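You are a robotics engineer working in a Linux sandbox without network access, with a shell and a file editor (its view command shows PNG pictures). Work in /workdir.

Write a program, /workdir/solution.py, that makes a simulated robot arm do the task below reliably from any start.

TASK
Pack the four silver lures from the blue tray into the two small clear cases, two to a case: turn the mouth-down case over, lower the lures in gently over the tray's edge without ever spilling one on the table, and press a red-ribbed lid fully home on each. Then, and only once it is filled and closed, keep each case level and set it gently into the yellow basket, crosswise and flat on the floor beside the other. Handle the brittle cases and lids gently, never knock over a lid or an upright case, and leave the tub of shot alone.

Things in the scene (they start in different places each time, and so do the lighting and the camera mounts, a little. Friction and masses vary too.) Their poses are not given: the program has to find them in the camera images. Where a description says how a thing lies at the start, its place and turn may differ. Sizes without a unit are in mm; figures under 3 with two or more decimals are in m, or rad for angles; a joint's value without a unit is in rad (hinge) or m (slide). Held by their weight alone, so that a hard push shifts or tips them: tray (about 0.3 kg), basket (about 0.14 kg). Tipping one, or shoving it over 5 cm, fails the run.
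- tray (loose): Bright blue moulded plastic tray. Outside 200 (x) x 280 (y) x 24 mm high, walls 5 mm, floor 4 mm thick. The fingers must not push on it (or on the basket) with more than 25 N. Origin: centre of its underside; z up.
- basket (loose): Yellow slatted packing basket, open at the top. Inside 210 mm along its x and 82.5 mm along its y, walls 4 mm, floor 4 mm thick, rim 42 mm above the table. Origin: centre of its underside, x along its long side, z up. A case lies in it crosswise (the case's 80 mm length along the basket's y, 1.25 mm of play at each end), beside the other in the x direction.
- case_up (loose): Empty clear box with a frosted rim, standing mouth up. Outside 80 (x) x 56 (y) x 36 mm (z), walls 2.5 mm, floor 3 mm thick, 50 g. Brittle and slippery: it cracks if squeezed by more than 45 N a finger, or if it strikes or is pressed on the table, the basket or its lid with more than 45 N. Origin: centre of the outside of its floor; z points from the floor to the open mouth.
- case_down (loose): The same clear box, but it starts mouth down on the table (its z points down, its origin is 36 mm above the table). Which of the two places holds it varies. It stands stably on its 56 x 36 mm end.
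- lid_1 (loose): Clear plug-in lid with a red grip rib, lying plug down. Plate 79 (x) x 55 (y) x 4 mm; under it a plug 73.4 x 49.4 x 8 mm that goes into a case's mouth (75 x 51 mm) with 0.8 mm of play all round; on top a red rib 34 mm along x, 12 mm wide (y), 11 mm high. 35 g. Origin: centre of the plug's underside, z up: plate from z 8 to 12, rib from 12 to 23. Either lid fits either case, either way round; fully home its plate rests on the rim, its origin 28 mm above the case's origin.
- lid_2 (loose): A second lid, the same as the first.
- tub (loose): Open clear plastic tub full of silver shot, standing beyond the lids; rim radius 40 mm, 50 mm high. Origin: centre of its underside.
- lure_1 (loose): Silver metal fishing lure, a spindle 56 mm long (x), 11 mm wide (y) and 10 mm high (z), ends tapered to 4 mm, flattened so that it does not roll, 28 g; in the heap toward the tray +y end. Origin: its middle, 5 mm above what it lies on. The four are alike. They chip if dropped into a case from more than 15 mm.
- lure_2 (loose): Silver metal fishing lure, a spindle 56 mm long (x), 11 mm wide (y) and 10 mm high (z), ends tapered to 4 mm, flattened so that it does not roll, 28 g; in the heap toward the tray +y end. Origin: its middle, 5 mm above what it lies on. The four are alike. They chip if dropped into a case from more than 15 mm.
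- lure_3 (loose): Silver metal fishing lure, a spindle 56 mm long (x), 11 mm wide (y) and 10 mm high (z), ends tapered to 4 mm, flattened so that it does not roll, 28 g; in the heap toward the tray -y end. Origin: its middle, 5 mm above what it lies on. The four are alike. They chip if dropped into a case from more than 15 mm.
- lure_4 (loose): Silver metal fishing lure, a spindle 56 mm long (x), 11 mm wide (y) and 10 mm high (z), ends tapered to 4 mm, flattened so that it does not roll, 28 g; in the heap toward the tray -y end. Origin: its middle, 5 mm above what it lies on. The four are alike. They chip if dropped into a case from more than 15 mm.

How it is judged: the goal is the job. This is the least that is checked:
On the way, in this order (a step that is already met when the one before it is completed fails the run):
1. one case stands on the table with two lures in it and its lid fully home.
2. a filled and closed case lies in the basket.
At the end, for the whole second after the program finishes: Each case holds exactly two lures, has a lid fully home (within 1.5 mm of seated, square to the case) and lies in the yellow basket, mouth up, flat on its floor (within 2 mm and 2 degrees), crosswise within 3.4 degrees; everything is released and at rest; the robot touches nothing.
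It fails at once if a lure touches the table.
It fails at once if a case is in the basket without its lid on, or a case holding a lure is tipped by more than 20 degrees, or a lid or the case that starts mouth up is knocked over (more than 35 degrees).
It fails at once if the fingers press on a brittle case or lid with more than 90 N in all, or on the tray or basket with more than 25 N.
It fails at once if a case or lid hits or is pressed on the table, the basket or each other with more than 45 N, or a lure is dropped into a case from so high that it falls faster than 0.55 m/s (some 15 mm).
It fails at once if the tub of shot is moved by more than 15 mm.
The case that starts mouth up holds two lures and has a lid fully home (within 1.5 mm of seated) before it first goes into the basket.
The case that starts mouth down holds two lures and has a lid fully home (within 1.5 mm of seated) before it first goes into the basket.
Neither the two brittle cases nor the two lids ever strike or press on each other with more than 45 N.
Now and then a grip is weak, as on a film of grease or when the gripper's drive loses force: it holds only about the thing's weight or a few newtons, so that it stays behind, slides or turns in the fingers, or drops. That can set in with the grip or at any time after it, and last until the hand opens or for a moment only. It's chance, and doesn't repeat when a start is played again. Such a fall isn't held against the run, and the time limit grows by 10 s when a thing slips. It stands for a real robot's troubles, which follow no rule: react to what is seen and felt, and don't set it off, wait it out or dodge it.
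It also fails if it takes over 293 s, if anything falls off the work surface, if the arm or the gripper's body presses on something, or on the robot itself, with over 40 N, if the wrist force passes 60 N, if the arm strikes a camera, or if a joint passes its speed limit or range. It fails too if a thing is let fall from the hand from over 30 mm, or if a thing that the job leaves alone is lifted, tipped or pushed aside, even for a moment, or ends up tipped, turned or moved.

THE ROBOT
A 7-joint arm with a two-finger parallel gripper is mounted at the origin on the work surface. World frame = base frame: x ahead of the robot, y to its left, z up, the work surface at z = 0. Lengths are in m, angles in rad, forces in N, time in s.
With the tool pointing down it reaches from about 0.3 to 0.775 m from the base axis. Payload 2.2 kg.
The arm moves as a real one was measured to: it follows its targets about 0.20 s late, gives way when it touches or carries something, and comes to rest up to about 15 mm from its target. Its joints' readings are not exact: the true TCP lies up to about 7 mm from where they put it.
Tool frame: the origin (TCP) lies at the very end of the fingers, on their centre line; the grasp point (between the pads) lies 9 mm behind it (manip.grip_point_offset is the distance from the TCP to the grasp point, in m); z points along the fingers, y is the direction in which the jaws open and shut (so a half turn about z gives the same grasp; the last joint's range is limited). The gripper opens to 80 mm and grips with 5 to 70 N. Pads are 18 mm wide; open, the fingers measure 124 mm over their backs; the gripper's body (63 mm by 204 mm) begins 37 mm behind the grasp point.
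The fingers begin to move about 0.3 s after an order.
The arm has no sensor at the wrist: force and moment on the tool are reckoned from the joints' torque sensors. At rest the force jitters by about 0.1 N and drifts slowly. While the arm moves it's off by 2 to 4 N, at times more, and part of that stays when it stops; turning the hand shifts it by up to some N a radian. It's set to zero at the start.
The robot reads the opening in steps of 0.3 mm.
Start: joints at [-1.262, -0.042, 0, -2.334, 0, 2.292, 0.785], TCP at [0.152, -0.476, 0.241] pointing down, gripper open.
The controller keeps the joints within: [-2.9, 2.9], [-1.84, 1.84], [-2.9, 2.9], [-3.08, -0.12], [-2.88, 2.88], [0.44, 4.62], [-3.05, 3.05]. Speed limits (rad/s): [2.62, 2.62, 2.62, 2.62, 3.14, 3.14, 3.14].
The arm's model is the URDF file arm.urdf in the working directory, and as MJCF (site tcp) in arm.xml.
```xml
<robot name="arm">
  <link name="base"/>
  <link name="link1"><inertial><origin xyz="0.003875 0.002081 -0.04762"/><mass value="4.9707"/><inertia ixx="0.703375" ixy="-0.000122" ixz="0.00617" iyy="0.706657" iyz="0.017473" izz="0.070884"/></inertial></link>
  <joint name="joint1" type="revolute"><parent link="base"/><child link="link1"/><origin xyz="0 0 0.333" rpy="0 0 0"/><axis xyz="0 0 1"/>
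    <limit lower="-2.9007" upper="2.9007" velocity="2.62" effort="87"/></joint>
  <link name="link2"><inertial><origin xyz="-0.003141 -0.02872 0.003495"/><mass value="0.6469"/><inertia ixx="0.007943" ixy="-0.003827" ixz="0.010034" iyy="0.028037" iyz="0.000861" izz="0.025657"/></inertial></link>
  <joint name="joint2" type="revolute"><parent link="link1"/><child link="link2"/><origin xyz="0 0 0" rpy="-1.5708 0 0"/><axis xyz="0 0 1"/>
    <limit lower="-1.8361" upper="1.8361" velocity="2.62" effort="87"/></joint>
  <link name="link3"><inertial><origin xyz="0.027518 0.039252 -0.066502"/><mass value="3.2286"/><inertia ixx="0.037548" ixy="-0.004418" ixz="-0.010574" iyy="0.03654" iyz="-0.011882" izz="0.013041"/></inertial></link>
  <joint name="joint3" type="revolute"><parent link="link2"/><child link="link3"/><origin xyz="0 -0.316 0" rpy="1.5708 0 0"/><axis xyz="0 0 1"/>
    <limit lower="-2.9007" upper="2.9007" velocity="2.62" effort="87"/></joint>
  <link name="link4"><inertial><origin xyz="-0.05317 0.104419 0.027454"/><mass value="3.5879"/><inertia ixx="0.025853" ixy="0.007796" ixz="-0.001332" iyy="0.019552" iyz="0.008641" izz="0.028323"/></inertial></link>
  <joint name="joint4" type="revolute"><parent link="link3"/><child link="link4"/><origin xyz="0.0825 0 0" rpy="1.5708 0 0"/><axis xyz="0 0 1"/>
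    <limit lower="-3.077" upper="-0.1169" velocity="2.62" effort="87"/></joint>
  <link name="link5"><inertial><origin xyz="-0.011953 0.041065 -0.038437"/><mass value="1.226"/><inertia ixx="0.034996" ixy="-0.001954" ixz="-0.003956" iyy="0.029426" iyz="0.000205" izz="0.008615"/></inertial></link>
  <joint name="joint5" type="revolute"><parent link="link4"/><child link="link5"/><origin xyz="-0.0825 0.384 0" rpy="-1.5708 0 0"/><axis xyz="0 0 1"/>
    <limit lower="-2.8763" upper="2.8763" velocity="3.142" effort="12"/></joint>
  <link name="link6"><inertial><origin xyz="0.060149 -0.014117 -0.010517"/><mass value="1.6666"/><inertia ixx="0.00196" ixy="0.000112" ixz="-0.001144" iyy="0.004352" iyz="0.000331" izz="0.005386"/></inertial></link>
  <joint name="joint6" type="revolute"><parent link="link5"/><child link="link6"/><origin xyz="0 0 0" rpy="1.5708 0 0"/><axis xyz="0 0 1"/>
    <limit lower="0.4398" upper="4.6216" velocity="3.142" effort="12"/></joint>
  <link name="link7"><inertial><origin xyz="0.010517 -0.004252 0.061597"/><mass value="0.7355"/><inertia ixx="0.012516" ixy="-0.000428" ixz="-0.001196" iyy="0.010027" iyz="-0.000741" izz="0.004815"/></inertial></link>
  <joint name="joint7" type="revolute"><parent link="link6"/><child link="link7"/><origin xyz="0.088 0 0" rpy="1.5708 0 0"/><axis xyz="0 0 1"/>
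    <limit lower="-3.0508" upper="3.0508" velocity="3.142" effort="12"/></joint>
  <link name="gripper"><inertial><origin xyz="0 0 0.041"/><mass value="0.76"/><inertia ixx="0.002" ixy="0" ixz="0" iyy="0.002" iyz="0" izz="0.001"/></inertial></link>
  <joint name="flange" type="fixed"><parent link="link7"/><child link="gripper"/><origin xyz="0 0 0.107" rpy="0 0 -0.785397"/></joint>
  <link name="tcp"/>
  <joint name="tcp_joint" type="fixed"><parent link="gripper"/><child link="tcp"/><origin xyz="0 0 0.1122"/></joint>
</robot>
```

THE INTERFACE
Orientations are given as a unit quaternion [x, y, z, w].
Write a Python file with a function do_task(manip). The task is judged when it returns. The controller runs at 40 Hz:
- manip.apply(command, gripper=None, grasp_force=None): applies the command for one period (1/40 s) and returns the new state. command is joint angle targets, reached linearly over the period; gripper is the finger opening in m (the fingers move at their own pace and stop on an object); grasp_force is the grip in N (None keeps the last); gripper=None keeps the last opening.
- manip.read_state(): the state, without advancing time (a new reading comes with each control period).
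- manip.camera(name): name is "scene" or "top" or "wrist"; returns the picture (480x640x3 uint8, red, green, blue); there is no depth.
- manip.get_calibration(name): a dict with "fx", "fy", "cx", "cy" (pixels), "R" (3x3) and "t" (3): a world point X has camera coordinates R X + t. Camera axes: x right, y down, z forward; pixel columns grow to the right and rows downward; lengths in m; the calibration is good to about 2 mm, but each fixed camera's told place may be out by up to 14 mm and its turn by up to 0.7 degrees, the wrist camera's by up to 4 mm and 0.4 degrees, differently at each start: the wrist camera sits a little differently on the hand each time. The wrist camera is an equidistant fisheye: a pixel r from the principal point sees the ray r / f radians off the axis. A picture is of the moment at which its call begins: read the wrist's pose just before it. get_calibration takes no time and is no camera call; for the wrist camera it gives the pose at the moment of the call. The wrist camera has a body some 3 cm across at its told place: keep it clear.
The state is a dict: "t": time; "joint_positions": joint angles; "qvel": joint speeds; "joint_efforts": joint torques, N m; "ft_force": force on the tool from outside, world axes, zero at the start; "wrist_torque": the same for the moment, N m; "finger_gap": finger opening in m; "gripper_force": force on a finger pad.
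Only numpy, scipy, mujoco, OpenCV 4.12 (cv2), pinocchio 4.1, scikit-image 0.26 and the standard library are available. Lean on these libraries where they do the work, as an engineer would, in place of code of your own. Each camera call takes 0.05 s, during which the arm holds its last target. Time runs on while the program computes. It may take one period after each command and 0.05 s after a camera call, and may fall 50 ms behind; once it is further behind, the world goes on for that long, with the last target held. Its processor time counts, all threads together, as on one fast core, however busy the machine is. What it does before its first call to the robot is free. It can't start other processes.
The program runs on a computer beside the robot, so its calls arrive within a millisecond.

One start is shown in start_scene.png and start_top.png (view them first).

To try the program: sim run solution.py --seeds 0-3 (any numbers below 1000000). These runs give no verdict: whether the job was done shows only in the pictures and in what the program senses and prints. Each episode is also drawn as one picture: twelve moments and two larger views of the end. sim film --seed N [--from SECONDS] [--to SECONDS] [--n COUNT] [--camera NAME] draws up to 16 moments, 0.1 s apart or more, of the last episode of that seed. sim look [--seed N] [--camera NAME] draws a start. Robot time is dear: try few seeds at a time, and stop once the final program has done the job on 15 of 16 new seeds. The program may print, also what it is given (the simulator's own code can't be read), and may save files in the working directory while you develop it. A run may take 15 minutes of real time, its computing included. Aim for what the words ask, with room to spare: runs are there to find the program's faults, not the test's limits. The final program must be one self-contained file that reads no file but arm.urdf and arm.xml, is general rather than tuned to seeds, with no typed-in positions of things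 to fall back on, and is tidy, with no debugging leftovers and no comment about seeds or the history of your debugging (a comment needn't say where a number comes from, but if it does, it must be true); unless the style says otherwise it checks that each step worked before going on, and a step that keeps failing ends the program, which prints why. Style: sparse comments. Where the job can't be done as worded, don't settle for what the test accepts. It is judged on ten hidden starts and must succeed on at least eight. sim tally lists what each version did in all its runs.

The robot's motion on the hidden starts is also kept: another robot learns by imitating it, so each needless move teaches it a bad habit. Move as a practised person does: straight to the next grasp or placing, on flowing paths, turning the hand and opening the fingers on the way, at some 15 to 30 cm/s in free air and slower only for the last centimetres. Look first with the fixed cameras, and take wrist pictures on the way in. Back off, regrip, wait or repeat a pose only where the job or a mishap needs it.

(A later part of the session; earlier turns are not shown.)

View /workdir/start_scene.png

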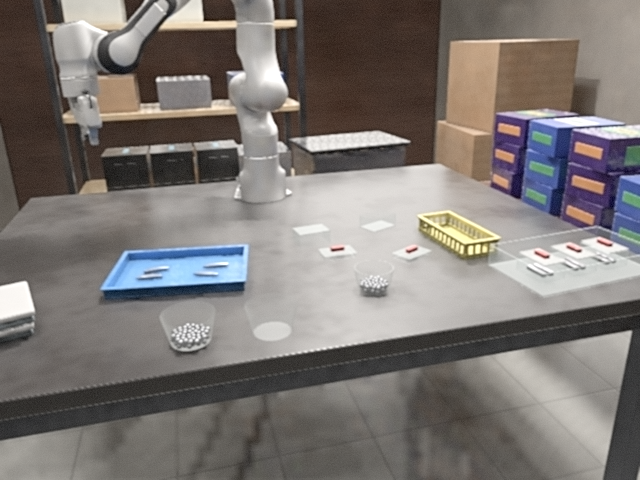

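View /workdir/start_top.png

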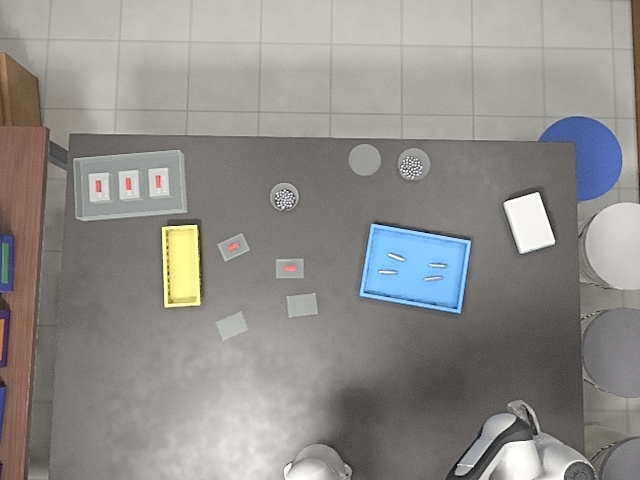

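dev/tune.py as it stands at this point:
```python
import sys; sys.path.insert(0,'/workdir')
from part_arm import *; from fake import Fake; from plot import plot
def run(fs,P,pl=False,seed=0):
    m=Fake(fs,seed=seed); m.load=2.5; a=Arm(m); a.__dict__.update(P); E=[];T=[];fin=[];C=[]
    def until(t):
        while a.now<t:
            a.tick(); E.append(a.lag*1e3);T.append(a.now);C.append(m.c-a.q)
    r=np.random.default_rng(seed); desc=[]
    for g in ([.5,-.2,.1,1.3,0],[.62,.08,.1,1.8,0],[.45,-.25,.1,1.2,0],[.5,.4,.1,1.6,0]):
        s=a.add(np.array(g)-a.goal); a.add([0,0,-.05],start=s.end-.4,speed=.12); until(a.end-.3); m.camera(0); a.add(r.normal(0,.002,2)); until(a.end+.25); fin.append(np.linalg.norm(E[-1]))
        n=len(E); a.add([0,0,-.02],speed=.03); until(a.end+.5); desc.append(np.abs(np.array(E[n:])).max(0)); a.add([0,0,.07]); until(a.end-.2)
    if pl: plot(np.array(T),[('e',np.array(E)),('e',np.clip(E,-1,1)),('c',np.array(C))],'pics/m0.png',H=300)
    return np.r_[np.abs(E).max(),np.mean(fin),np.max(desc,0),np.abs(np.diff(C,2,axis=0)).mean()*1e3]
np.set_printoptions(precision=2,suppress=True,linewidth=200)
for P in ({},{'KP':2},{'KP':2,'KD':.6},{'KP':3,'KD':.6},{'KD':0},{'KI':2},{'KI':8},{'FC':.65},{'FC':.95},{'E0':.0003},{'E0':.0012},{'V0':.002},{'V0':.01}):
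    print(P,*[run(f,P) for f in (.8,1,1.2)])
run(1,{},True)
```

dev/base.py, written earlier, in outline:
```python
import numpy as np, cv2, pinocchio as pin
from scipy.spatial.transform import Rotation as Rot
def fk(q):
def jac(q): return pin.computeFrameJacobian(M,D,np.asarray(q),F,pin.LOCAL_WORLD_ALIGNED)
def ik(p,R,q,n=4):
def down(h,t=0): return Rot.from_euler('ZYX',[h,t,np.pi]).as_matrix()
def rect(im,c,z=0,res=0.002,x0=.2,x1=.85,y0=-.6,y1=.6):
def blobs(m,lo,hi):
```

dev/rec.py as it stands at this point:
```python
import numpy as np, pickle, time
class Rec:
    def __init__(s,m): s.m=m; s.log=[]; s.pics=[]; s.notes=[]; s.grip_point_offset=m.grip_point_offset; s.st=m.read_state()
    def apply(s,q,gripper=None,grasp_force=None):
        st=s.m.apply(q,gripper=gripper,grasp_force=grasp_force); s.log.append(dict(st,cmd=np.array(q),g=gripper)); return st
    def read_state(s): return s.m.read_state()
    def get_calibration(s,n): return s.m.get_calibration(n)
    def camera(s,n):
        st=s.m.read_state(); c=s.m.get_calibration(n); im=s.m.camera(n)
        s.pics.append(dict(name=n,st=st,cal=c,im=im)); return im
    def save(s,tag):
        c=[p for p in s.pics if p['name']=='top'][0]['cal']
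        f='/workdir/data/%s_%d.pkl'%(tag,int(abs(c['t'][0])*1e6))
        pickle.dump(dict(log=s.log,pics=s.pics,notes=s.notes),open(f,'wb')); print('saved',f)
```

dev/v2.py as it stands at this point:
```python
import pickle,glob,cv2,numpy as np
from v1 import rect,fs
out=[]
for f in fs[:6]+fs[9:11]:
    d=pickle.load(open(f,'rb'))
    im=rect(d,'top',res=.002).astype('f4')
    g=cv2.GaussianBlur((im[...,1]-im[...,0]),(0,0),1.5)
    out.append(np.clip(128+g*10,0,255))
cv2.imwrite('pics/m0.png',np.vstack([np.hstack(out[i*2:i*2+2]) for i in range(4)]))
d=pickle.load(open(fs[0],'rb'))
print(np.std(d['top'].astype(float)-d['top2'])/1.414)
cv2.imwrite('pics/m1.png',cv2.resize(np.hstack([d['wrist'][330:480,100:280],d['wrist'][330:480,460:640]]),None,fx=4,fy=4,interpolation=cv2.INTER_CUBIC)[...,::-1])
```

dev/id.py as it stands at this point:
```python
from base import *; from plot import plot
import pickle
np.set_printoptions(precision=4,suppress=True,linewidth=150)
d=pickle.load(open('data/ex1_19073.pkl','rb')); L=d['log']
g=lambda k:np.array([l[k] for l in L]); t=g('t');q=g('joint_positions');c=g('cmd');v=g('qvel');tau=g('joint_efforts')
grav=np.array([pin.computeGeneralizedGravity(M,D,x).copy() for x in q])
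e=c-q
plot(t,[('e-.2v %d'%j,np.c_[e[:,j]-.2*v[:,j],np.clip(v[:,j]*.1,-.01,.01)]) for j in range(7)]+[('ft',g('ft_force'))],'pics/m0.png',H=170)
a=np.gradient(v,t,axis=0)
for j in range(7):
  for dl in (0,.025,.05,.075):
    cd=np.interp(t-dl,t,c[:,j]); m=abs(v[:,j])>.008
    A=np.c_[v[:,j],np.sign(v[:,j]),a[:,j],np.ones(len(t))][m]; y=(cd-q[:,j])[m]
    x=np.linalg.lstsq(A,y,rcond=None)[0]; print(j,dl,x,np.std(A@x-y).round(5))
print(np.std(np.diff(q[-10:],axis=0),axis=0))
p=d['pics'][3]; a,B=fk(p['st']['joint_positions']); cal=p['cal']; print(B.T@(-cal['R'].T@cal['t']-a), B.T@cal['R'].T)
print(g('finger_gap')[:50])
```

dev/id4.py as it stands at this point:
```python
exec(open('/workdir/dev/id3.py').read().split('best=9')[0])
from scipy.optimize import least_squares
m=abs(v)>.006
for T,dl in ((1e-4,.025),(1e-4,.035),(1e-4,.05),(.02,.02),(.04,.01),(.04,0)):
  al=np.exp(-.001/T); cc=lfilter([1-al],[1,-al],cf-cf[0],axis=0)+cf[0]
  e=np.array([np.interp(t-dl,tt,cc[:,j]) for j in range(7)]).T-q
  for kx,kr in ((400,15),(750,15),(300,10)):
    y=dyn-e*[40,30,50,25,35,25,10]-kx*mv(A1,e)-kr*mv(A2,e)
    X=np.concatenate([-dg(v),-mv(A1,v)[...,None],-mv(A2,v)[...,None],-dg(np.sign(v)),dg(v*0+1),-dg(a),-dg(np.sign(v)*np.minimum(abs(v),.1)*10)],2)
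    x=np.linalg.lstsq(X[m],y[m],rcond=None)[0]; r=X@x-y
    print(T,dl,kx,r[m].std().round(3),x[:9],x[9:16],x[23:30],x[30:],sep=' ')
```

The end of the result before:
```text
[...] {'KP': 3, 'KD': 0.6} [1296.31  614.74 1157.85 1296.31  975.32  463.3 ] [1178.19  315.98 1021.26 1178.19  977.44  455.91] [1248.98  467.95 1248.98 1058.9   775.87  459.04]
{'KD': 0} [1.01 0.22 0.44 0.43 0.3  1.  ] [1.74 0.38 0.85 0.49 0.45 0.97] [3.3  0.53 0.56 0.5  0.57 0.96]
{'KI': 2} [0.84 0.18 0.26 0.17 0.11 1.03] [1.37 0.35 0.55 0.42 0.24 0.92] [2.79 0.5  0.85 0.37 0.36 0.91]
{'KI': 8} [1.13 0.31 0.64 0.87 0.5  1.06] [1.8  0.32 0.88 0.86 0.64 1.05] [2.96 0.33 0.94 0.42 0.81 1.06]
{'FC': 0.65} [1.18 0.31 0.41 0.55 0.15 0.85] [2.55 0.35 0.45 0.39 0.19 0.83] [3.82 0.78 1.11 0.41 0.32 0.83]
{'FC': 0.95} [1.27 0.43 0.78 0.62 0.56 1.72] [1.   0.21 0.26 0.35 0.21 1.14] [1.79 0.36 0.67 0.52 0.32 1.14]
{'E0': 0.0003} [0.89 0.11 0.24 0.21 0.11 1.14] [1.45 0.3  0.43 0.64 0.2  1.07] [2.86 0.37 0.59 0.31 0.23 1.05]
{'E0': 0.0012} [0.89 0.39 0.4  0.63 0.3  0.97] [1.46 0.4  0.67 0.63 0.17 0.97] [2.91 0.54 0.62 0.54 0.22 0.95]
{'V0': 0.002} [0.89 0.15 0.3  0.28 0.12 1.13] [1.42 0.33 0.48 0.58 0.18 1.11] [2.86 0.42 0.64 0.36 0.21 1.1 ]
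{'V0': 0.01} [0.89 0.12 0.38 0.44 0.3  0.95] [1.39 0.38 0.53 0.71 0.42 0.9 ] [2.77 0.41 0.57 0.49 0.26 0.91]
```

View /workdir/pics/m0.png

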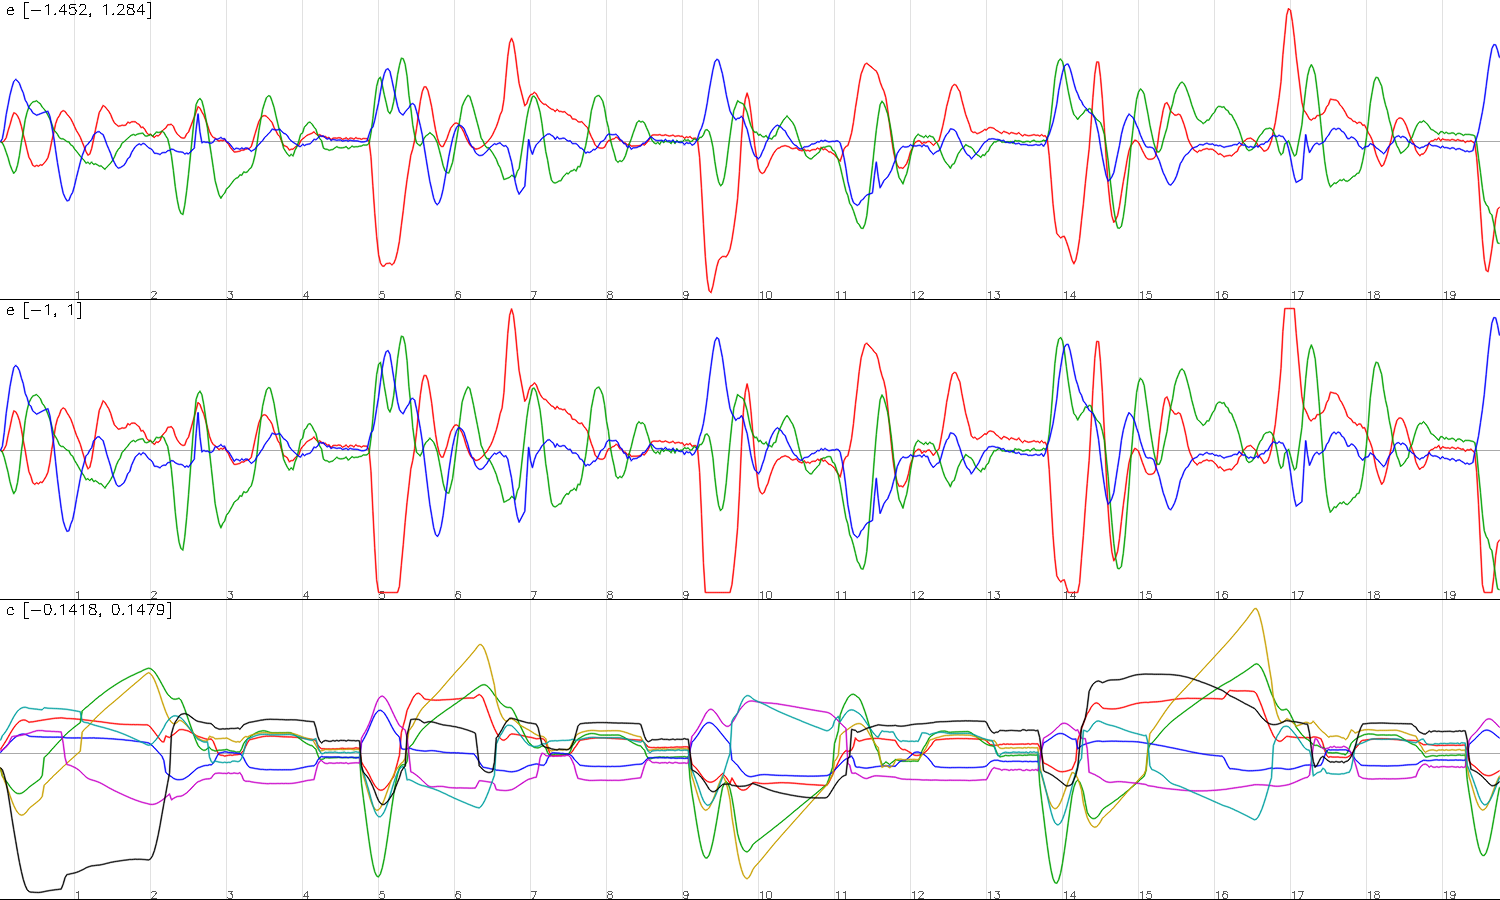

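```bash
cd /workdir; sed -i 's/KP, KD, KI, FC, E0, V0, IMAX = .*/KP, KD, KI, FC, E0, V0, IMAX = 0.7, 0.3, 2.5, 0.85, 0.0004, 0.004, 0.5/' part_arm.py; python3 dev/tune.py | head -1
cat > part_vis.py <<'E'


# ------------------------------------------------------------------ edge models

CLEAR, RED, YELLOW, GREY, BLUE = range(5)


@dataclass
class Pose:
    p: np.ndarray
    R: np.ndarray

    def __matmul__(self, other):
        if isinstance(other, Pose):
            return Pose(self.p + self.R @ other.p, self.R @ other.R)
        return other @ self.R.T + self.p

    @property
    def inverse(self):
        return Pose(-self.R.T @ self.p, self.R.T)

    @property
    def yaw(self):
        return np.arctan2(-self.R[0, 1], self.R[1, 1])


def edge(a, b, faces, channel, step=4.0):
    """Sample points of one edge (mm). `faces` point into the faces that brighten `channel`."""
    a, b = np.array(a, float), np.array(b, float)
    length = np.linalg.norm(b - a)
    n = max(2, round(length / step))
    inset = min(0.25, 2.5 / length)
    faces = [*faces, np.zeros(3)][:2]
    return [np.r_[(a + (b - a) * s) * MM, (b - a) / length, *faces, channel]
            for s in np.linspace(inset, 1 - inset, n)]


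def loop(hx, hy, z, channel, inward=0, upward=0, step=4.0):
    rows = []
    for s in (1, -1):
        for a, b, n in (((s * hx, -hy, z), (s * hx, hy, z), -s * EX),
                        ((-hx, s * hy, z), (hx, s * hy, z), -s * EY)):
            rows += edge(a, b, [inward * n, upward * EZ], channel, step)
    return rows


def posts(hx, hy, z0, z1, channel, step=4.0):
    return [row for sx, sy in product((1, -1), repeat=2)
            for row in edge((sx * hx, sy * hy, z0), (sx * hx, sy * hy, z1),
                            [-sx * EX, -sy * EY], channel, step)]


def case_model(hx=40, hy=28, floor=-18, rim=17, rx=40, ry=28):
    return np.array(loop(hx, hy, floor, CLEAR, 1, 1) + loop(rx, ry, rim, CLEAR, 0, -1, 2.7)
                    + posts((hx + rx) / 2, (hy + ry) / 2, floor, rim, CLEAR))


def lid_model(hx=39.5, hy=27.5, plate=12, rx=17, ry=6, top=23, foot=12):
    return np.array(loop(hx, hy, plate, CLEAR, 1, 0, 3.0) + loop(rx, ry, top, RED, 1, -1, 2.0)
                    + loop(rx, ry, foot, RED, 1, 1, 2.0))


def basket_model(hx=114, hy=50, ix=105, iy=41.25):
    return np.array(loop(hx, hy, 42, YELLOW, 1, 0, 6.0) + loop(ix, iy, 42, GREY, -1, 0, 6.0))


def tray_model(hx=105, hy=145):
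    return np.array(loop(hx, hy, 24, BLUE, 1, 0, 8.0))


def finger_model(gap, x=8.75, tip=0.0, pad=10.5):
    rows = []
    for s in (1, -1):
        y = gap / MM / 2
        rows += edge((x, s * (y + 1), tip), (x, s * (y + pad + 1), tip), [EZ], GREY, 0.7)
        rows += edge((x, s * (y + pad), tip), (x, s * (y + pad), tip - 18), [s * EY], GREY, 1.2)
    return np.array(rows)


CASE, LID, BASKET, TRAY = case_model(), lid_model(), basket_model(), tray_model()
UPRIGHT = np.array([0.02, 0.02, 0.006, 1e-4, 1e-4, 0.3])
TUMBLED = np.array([0.02, 0.02, 0.02, 0.3, 0.3, 0.3])


class View:
    """One picture with the camera's pose; finds things by fitting their edges."""

    def __init__(self, image, calibration, camera=None, hand=None, gap=0.0):
        self.image, self.hand, self.gap = image, hand, gap
        self.fisheye = camera is not None
        self.camera = camera or Pose(np.array(calibration["t"]), np.array(calibration["R"])).inverse
        self.focal = np.array([calibration["fx"], calibration["fy"]])
        self.centre = np.array([calibration["cx"], calibration["cy"]])
        self.channels = {}

    def channel(self, kind):
        if kind not in self.channels:
            r, g, b = cv2.split(self.image.astype(np.float32))
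            if kind == CLEAR:
                plane = g + 3 * np.clip(cv2.blur(g - r, (3, 3)), -10, 10)
            else:
                plane = {RED: lambda: r - g, YELLOW: lambda: g - b, GREY: lambda: g,
                         BLUE: lambda: b - r}[kind]()
            self.channels[kind] = cv2.GaussianBlur(plane, (5, 5), 0.8)
        return self.channels[kind]

    def project(self, points):
        c = (points - self.camera.p) @ self.camera.R
        if self.fisheye:
            radius = np.hypot(c[..., :1], c[..., 1:2]) + 1e-12
            return self.centre + self.focal * c[..., :2] / radius * np.arctan2(radius, c[..., 2:])
        return self.centre + self.focal * c[..., :2] / c[..., 2:]

    def sample(self, plane, pixels, border=cv2.BORDER_REPLICATE):
        return cv2.remap(plane, pixels.astype(np.float32), None, cv2.INTER_LINEAR, borderMode=border)

    def visible(self, points):
        pixels = self.project(points)
        seen = np.all((pixels > 6) & (pixels < [633, 473]), axis=-1)
        if self.hand is None:
            return seen
        eye = (self.hand.inverse @ self.camera.p) / MM
        rays = (self.hand.inverse @ points) / MM - eye + 1e-9
        y = self.gap / MM / 2
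        boxes = [((-33, -104, -120), (33, 104, -45))]
        for s in (1, -1):
            boxes += [((-10, s * (y - 1), -20), (10, s * (y + 17), 1.5)),
                      ((-12, s * (y + 2), -50), (12, s * (y + 27), -19))]
        for a, b in boxes:
            ta, tb = (a - eye) / rays, (b - eye) / rays
            enter, leave = np.minimum(ta, tb).max(-1), np.maximum(ta, tb).min(-1)
            seen &= ~((enter < leave) & (enter < 1))
        return seen

    def outline(self, model, pose):
        """The model's visible points, their pixels and their normals toward the bright side."""
        points = pose @ model[:, :3]
        pixels = self.project(points)
        tangent, *faces = (self.project(points + MM * model[:, i:i + 3] @ pose.R.T) - pixels
                           for i in (3, 6, 9))
        normals = tangent[:, ::-1] * [1, -1] / (np.linalg.norm(tangent, axis=1)[:, None] + 1e-9)
        sides = [np.sum(face * normals, axis=1) for face in faces]
        polarity = np.sign(sum(np.sign(s) * (abs(s) > 0.02) for s in sides))
        keep = (polarity != 0) & self.visible(points)
        return model[keep], pixels[keep], (normals * polarity[:, None])[keep]

    def steps(self, rows, pixels, normals, reach):
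        """Brightness step across each edge point, at offsets of -reach..reach pixels."""
        offsets = np.arange(-reach - 1, reach + 2)[None, :, None]
        profile = np.zeros((len(rows), offsets.size))
        for kind in np.unique(rows[:, 12]):
            m = rows[:, 12] == kind
            line = pixels[m, None] + normals[m, None] * offsets
            for side in (-1.5, 0, 1.5):
                shift = normals[m, None, ::-1] * [side, -side]
                profile[m] += self.sample(self.channel(int(kind)), line + shift) / 3
        return profile[:, 2:] - profile[:, :-2]

    def refine(self, model, pose, spread, reaches=(7, 4, 3, 2)):
        """Returns the fitted pose and the share of the visible outline that lies on edges."""
        moved, share = np.zeros(6), 0.0
        for reach in reaches:
            rows, pixels, normals = self.outline(model, pose)
            if len(rows) < 12:
                return pose, 0.0
            step = self.steps(rows, pixels, normals, reach + 1)
            inner = step[:, 1:-1]
            peaks = (inner >= step[:, :-2]) & (inner >= step[:, 2:]) & (inner > 4)
            nearness = np.exp(-0.7 * (np.arange(-reach, reach + 1) / reach) ** 2)
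            k = np.argmax(peaks * np.sqrt(abs(inner)) * nearness, axis=1)
            a, b, c = (step[np.arange(len(k)), k + i] for i in range(3))
            offset = k - reach + np.clip((a - c) / (2 * (a - 2 * b + c) - 1e-6), -0.5, 0.5)
            trust = peaks.any(axis=1) * np.clip(b / 10, 0, 1)
            points = pose @ rows[:, :3]
            nudges = [*np.eye(3), *(np.cross(axis, points - pose.p) for axis in np.eye(3))]
            J = np.stack([np.sum((self.project(points + 1e-5 * n) - pixels) * normals, axis=1)
                          for n in nudges], axis=1) / 1e-5
            x = np.zeros(6)
            prior = 4 / spread ** 2
            for scale in (reach, reach / 2, max(0.7, reach / 4)):
                w = trust / (1 + ((offset - J @ x) / scale) ** 2) ** 2
                x = np.linalg.solve(J.T * w @ J + np.diag(prior), J.T @ (w * offset) - prior * moved)
            moved += x
            pose = Pose(pose.p + x[:3], pin.exp3(x[3:]) @ pose.R)
            share = np.mean(trust * (abs(offset - J @ x) < 1.5))
        return pose, share

    def search(self, model, poses, radius):
        """Slides each pose sideways by up to `radius`; returns them with scores, best first."""
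        slopes, found = {}, []
        for pose in poses:
            rows, pixels, normals = (a[::2] for a in self.outline(model, pose))
            if len(rows) < 6:
                continue
            centre = self.project(pose.p)
            scale = np.stack([self.project(pose.p + MM * e) - centre for e in (EX, EY)], axis=1) / MM
            r = int(min(40, radius * np.linalg.norm(scale, axis=0).max() / 2 + 1))
            score = np.zeros((2 * r + 1, 2 * r + 1), np.float32)
            for kind, (u, v), (nx, ny) in zip(rows[:, 12].astype(int), np.rint(pixels / 2).astype(int) + 40,
                                              normals.astype(np.float32)):
                if kind not in slopes:
                    small = cv2.copyMakeBorder(cv2.pyrDown(self.channel(kind)), 40, 41, 40, 41,
                                               cv2.BORDER_REPLICATE)
                    gx, gy = (cv2.Sobel(small, -1, i, 1 - i) / 4 for i in (1, 0))
                    norm = cv2.magnitude(gx, gy) + 8
                    slopes[kind] = gx / norm, gy / norm
                window = np.s_[v - r:v + r + 1, u - r:u + r + 1]
                match = nx * slopes[kind][0][window] + ny * slopes[kind][1][window]
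                score += match * abs(match)
            _, best, _, where = cv2.minMaxLoc(score)
            shift = np.linalg.lstsq(scale, 2.0 * (np.array(where) - r), rcond=None)[0]
            found.append((best / len(rows), Pose(pose.p + np.r_[shift, 0], pose.R)))
        return sorted(found, key=lambda f: -f[0])

    def find(self, model, poses, radius, spread=UPRIGHT, tries=1):
        fits = [self.refine(model, pose, spread) for _, pose in self.search(model, poses, radius)[:tries]]
        return max(fits, key=lambda f: f[1], default=(poses[0], 0.0))

    def plan(self, centre, half, z, resolution):
        """The picture redrawn on the horizontal plane at height z, with each cell's position."""
        x, y = (np.arange(c - h, c + h, resolution, dtype=np.float32)
                for c, h in zip(centre, np.broadcast_to(half, 2)))
        grid = np.stack([*np.meshgrid(x, y), np.full((len(y), len(x)), z, np.float32)], axis=-1)
        return self.sample(self.image, self.project(grid), cv2.BORDER_CONSTANT).astype(np.float32), grid
E
cat > dev/lib.py <<'E'
import sys,pickle,glob,time,os; os.chdir('/workdir')
if os.path.exists('/workdir/solution.py'): exec(open('/workdir/solution.py').read())
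else: exec(open('/workdir/part_arm.py').read()+open('/workdir/part_vis.py').read())
import base
np.set_printoptions(precision=2,suppress=True,linewidth=180)
def wv(im,cal,st,mount=None):
    hand=Pose(*base.fk(st['joint_positions'])); cam=Pose(cal['t'],cal['R']).inverse
    if mount is not None: cam=hand@mount
    return View(im,cal,cam,hand,st['finger_gap'])
def draw(v,items,box=None,z=3):
    im=cv2.resize(v.image,None,fx=z,fy=z,interpolation=cv2.INTER_CUBIC)
    for m,p in items:
        r,px,n=v.outline(m,p)
        for a,b in zip(px,n):
            a=(a+.5)*z-.5; cv2.circle(im,tuple((a*8).astype(int)),8,(255,255,0),-1,cv2.LINE_AA,3)
    if box: im=im[box[1]*z:box[3]*z,box[0]*z:box[2]*z]
    return im
def sheet(ims,n,fn='pics/m0.png'):
    ims=list(ims)
    while len(ims)%n: ims.append(ims[0]*0)
    cv2.imwrite(fn,np.vstack([np.hstack(ims[i:i+n]) for i in range(0,len(ims),n)])[...,::-1])
E
cat > dev/t1.py <<'E'
from lib import *
I=Pose(np.zeros(3),np.eye(3)); sp=np.array([.005,.005,.005,.002,.002,.005])
def fing(im,cal,st,**k):
    v=wv(im,cal,st); v2=View(im,cal,v.hand.inverse@v.camera); m=finger_model(st['finger_gap'],**k)
    p,s=v2.find(m,[I],.006,sp); return v2,m,p,s
ims=[];P=[]
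for f in sorted(glob.glob('data/s_*')):
    d=pickle.load(open(f,'rb')); v,m,p,s=fing(d['wrist'],d['wrist_cal'],d['state']); print(p.p*1e3,np.degrees(pin.log3(p.R)),s); P.append(p.p*1e3)
    ims.append(draw(v,[(m,p)],(170,330,570,430),2))
print(np.mean(P,0))
d=pickle.load(open('data/ex1_19073.pkl','rb')); W=[p for p in d['pics'] if p['name']=='wrist']
for w in W:
    v,m,p,s=fing(w['im'],w['cal'],w['st']); print(w['st']['finger_gap'],p.p*1e3,np.degrees(pin.log3(p.R)),s)
    ims.append(draw(v,[(m,p)],(170,330,570,430),2))
sheet(ims[:16],2)
E
python3 dev/t1.py
```

View /workdir/pics/m0.png

```text
{} [0.89 0.19 0.24 0.12 0.2  1.2 ] [1.21 0.24 0.43 0.28 0.13 1.04] [2.58 0.55 0.74 0.28 0.26 1.  ]
[-3.95 -1.99 -2.56] [ 0.02 -0.   -0.16] 0.9666666666666667
[-5.79  1.13 -1.3 ] [-0.02 -0.    0.11] 0.983054453531901
[-2.17  0.99 -3.07] [-0.01 -0.    0.04] 0.980546449025472
[-4.67  2.19 -2.75] [ 0.02 -0.   -0.15] 0.9833333333333333
[-1.71  0.9   1.33] [ 0.01 -0.   -0.04] 0.97781387646993
[-2.32  2.13 -4.62] [ 0.02 -0.   -0.14] 0.9744063345591226
[-0.06  1.61  0.5 ] [-0.02 -0.    0.13] 0.9605744870503744
[-2.37 -0.3  -2.5 ] [ 0.   -0.   -0.02] 0.9666666666666667
[-4.23 -1.01 -1.69] [-0.03 -0.    0.21] 0.9833333333333333
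[-5.1  -1.73  0.09] [ 0.02 -0.   -0.15] 0.9833333333333333
[-2.59  2.25 -2.81] [ 0.01 -0.   -0.09] 0.9833333333333333
[-5.69  1.72 -0.78] [-0.03 -0.    0.22] 0.9813127708435059
[-3.39  0.66 -1.68]
0.080649 [-4.67  2.19 -2.75] [ 0.02 -0.   -0.15] 0.9833333333333333
0.029972999999999996 [-6.51  2.76 -0.44] [-0.01 -0.    0.05] 0.9966583697001139
0.029972999999999996 [-6.53  2.76 -0.41] [-0.   -0.    0.02] 0.9990417289733886
0.08003099999999999 [-4.5   2.21 -2.83] [-0. -0. -0.] 0.8800316301981609
0.08003099999999999 [-4.53  2.17 -2.75] [ 0.   -0.   -0.05] 0.8710135777791341
0.012051 [-9.05  3.47  2.95] [-0.01  0.    0.07] 0.9975717417399089
0.012051 [-9.05  3.47  2.78] [-0.01  0.    0.06] 1.0
0.012051 [-9.02  3.44  2.93] [-0.    0.    0.02] 0.7664898173014323
0.012051 [-9.    3.42  2.75] [-0.01  0.    0.06] 1.0
0.012051 [-8.89  3.44  5.48] [ 0.    0.   -0.02] 0.95
0.012051 [-8.86  3.44  2.47] [-0.    0.    0.04] 1.0
0.000309 [-11.74   4.27   5.99] [-0.    0.    0.04] 1.0
```

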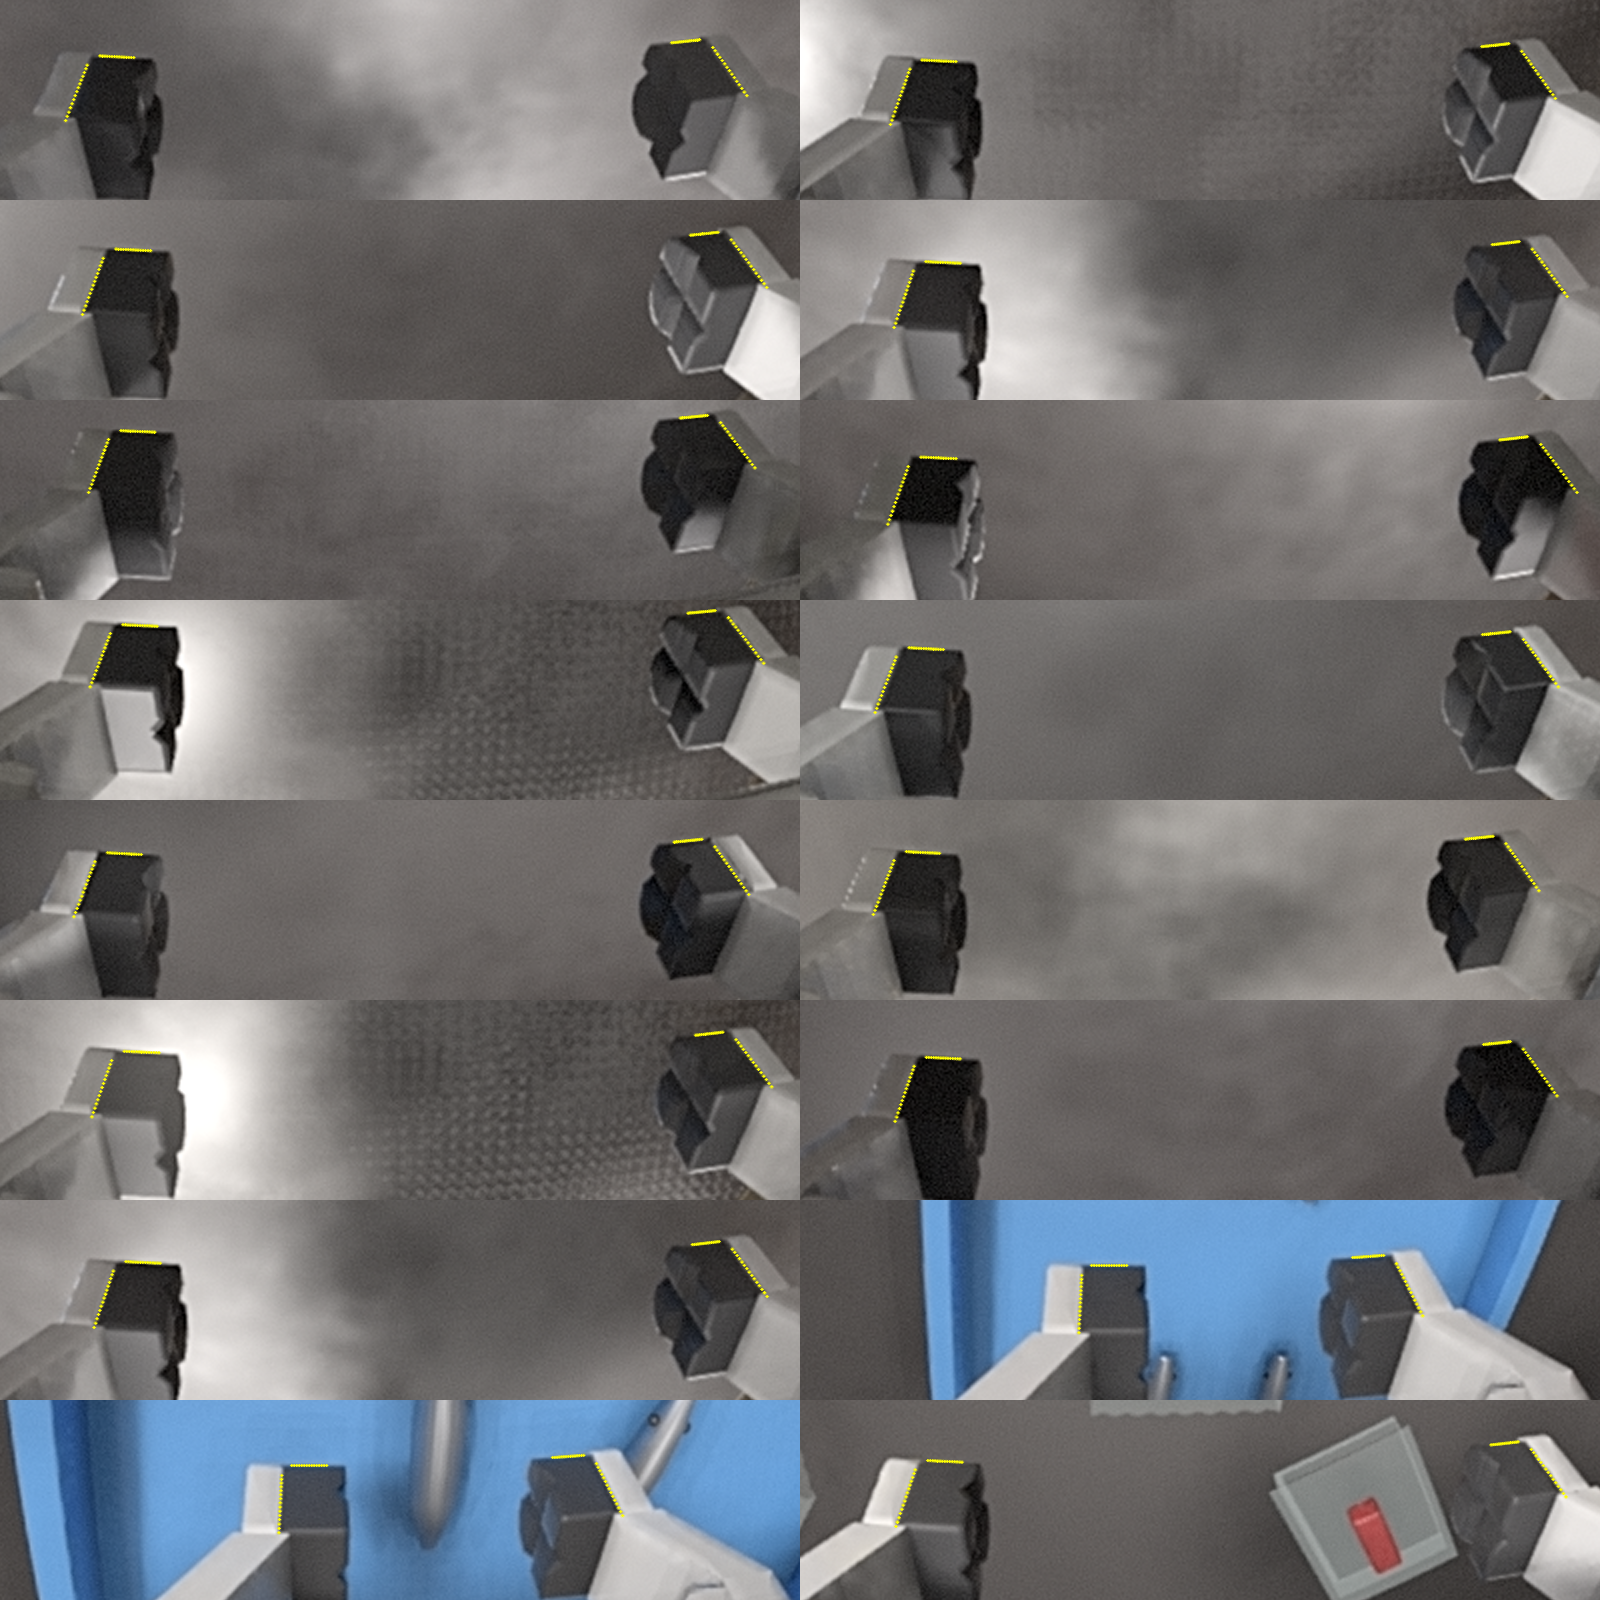

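```bash
cd /workdir; cat > dev/t2.py <<'E'
from lib import *
d=pickle.load(open('data/ex1_19073.pkl','rb')); W=[p for p in d['pics'] if p['name']=='wrist']
P=lambda x,y,z,a,b=0:Pose(np.array([x,y,z]),turn(a,b))
up=P(.636,.074,.018,1.316);dn=P(.453,.052,.018,1.337,np.pi);lid=P(.5336,.186,0,1.107);bk=P(.564,.347,0,.048);tr=P(.4726,-.262,0,1.239+np.pi/2)
ims=[]
for i,m,p in ((3,CASE,up),(4,CASE,up),(5,CASE,dn),(6,CASE,dn),(7,LID,lid),(8,LID,lid),(9,BASKET,bk),(10,BASKET,bk),(1,TRAY,tr)):
    w=W[i]; v=wv(w['im'],w['cal'],w['st']); t=time.time(); q,s=v.find(m,[p],.025); print(i,q.p*1e3,np.degrees(q.yaw),s,time.time()-t)
    ims.append(draw(v,[(m,q)],(280,170,520,440),2) if i in range(3,9) else draw(v,[(m,q)],(100,0,580,480),1))
    ims[-1]=cv2.resize(ims[-1],(480,540))
sheet(ims,3)
E
python3 dev/t2.py
```

View /workdir/pics/m0.png

```text
3 [634.44  65.32  24.19] 76.84847206371398 0.9979232361067586 0.020333290100097656
4 [633.81  66.97  23.81] 76.68845079725844 0.98989898989899 0.011596202850341797
5 [453.07  42.76  23.74] 77.88938413579034 0.9527127375747216 0.01159214973449707
6 [452.57  44.61  22.87] 78.00981196647892 0.8991771488014711 0.009483098983764648
7 [531.73 178.65   5.95] 66.75557412641825 0.917910447761194 0.013422012329101562
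8 [531.21 180.52   5.67] 66.96107678383792 0.7115384615384616 0.012970447540283203
9 [562.39 335.64   3.87] 3.5829678073413684 0.7268152742128113 0.013523578643798828
10 [562.52 325.35   4.4 ] 3.1864917721123973 0.22924815845489502 0.014161825180053711
1 [ 472.72 -280.39    4.62] 162.32272616457158 0.559322033898305 0.008194923400878906
```

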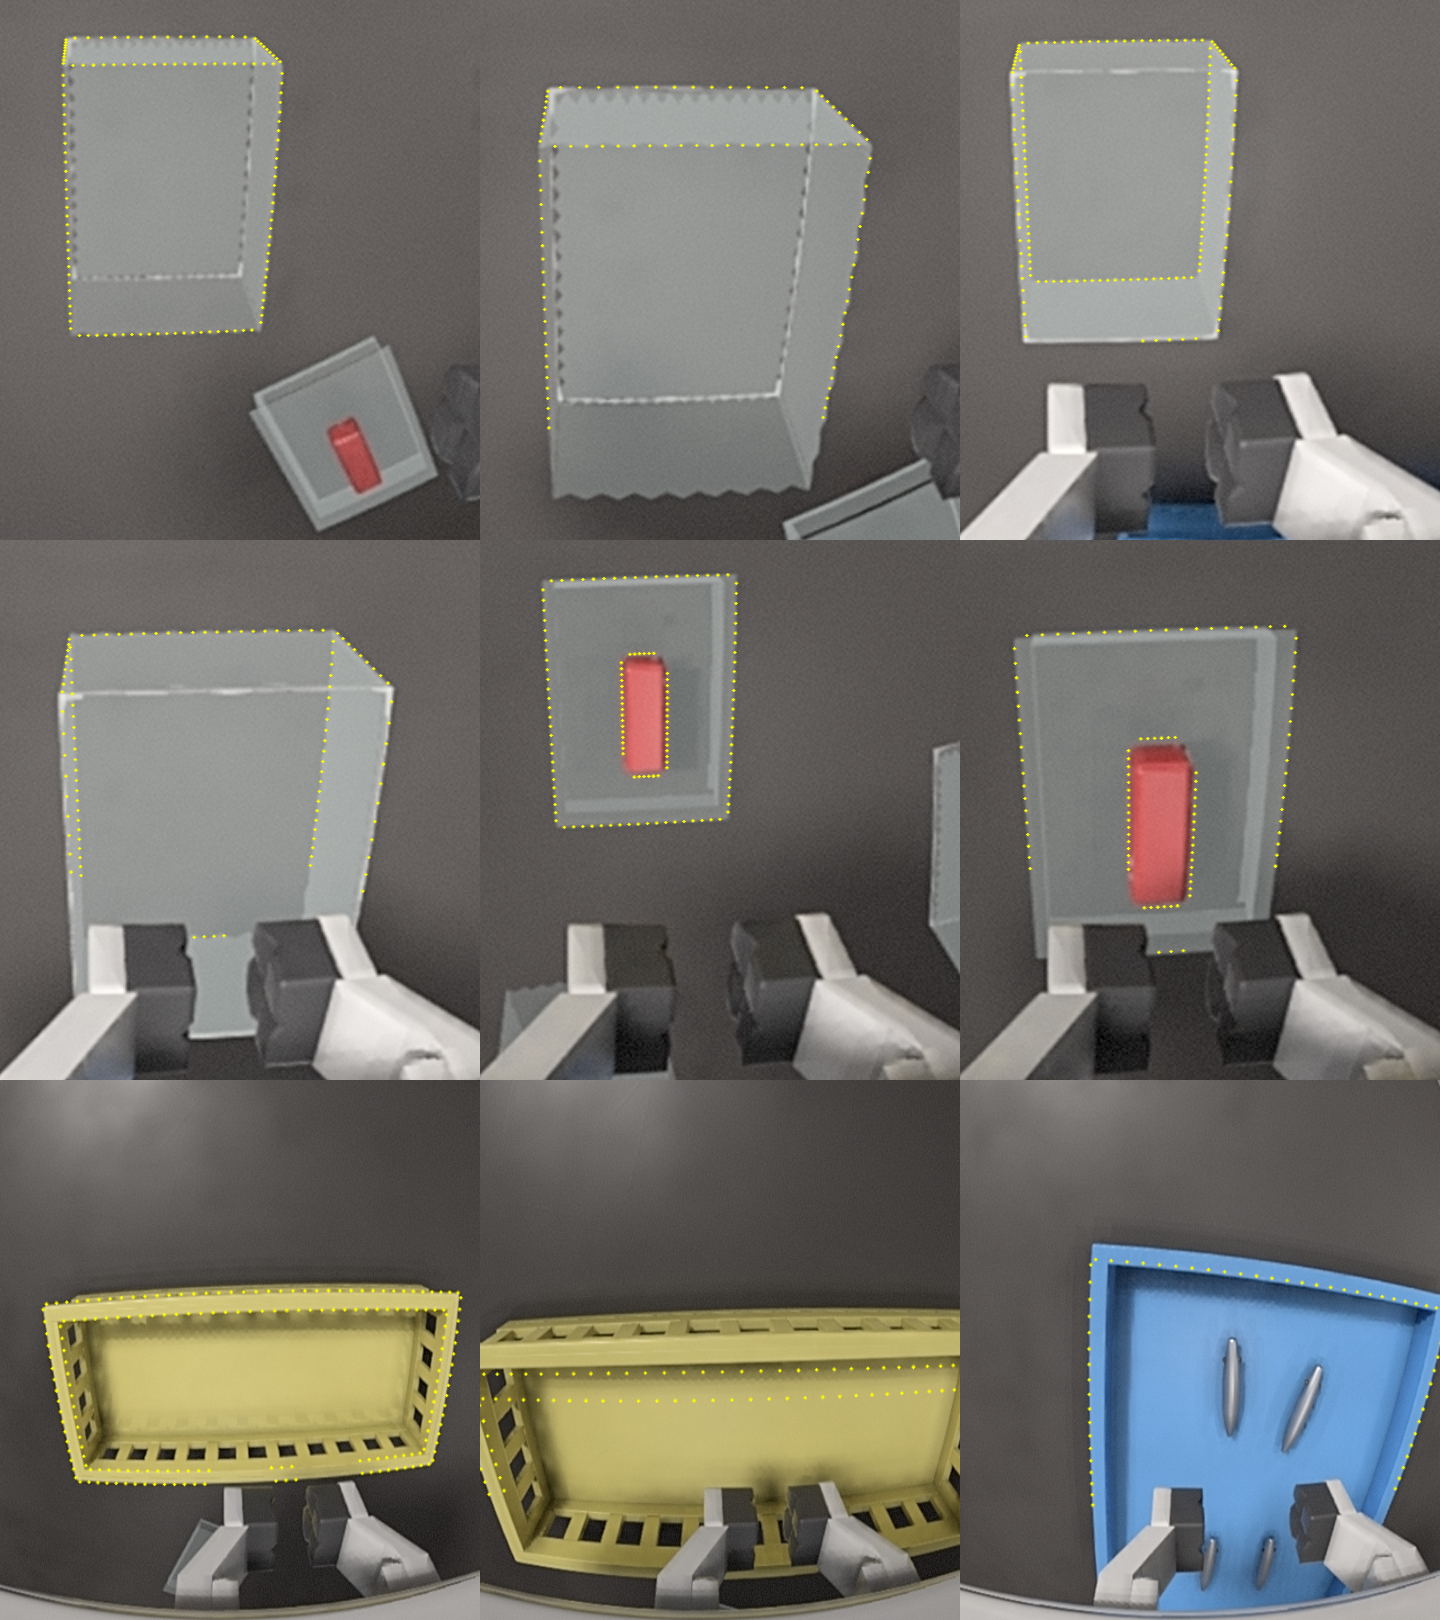

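```bash
cd /workdir; cat > dev/ex3.py <<'E'
import sys; sys.path.insert(0,'/workdir/dev')
exec(open('/workdir/part_arm.py').read()+open('/workdir/part_vis.py').read())
from rec import Rec
def do_task(m):
    m=Rec(m)
    try: run(m)
    finally: m.save('ex3')
def run(m):
    m.camera('top'); m.camera('wrist'); a=Arm(m); lags=[]
    def until(t):
        while a.now<t: a.tick(); m.log[-1].update(lag=a.lag,ref=a.reference(a.clock))
    def go(g,tag=None,**k):
        a.add(np.array(g,float)-a.goal,**k); until(a.end+.15)
        if tag: m.camera('wrist'); m.pics[-1]['tag']=tag
    go([.47,-.25,.2,1.3,0],'tray'); go([.47,-.2,.1,1.3,0],'tray');go([.47,-.19,.06,1.3,0],'tray')
    go([.634,.067,.13,1.34,0],'up')
    for y in (1.34,.4,-.5,1.34,2.2): go([.634,.067,.075,y,0],'up')
    for l in (.5,-.4): go([.634,.067,.09,1.34,l],'up')
    go([.531,.18,.12,1.16,0],'lid'); go([.531,.18,.05,1.16,0],'lid');go([.531,.18,.05,2.,0],'lid');go([.531,.18,.07,1.16,.5],'lid')
    go([.562,.336,.16,1.63,0],'bk');go([.61,.336,.10,1.63,0],'bk');go([.52,.336,.10,1.63,0],'bk');go([.562,.336,.10,.6,0],'bk')
    a.grip(0,5); go([.55,.06,.08,1.34,0]); go([.55,.06,.02,1.34,0],'both')
    a.yielding=True; a.add([0,0,-.03],speed=.015)
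    while a.now<a.end and a.lag[2]>-.004: until(a.now+.01)
    a.halt(); until(a.now+.3); z0=a.frame()[0][2]; print('table',z0,a.state['ft_force']); m.camera('wrist'); m.pics[-1]['tag']='touch'; a.yielding=False
    go([.55,.06,.06,1.34,0]); go([.634,.066,.06,1.34,0],'up')
    for dep in (10,17,21,24,27,30):
        go([.634,.066,z0+.036-dep*MM,1.34,0],speed=.05); a.grip(.03,5); until(a.now+1.)
        print(dep,'gap',a.gap,a.state['gripper_force'],'depth',36-(a.frame()[0][2]-z0)/MM,a.state['ft_force'].round(1)); m.camera('wrist'); m.pics[-1]['tag']='in'
        a.grip(0); until(a.now+.6)
E
sim run dev/ex3.py --seeds 0
```

```text
seed 0: ran (44.93 s, 0.18 s of it while the program computed)
  peaks (forces smoothed over 0.04 s; joint_speed as a share of its limit): {'wrist_N': 7.65, 'joint_speed': 0.54}
  printed:
    table 0.0028468747862481214 [-9.77844983 -9.26083714  6.47915488]
    10 gap 0.022247999999999997 4.85169469319203 depth 9.87212490988981 [-5.3 -9.4  1.2]
    17 gap 0.018848999999999998 4.813195376900694 depth 17.030507656034807 [-5.3 -9.1  0.3]
    21 gap 0.016686 4.311595602653142 depth 20.983514611511346 [ -6.1 -10.3   0. ]
    24 gap 0.013595999999999999 4.352873419884418 depth 23.94297595383618 [ -5.5 -10.9   0.3]
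    27 gap 0.009888 4.211457203858089 depth 26.968276354712323 [-5.6 -8.1 -0.5]
    30 gap 0.006488999999999999 4.2074876057563415 depth 29.969466852978517 [-5.2 -9.  -1.4]
    saved /workdir/data/ex3_19073.pkl
seed 0 drawn, picture: /workdir/pics/film_16_0.png
1 run
```

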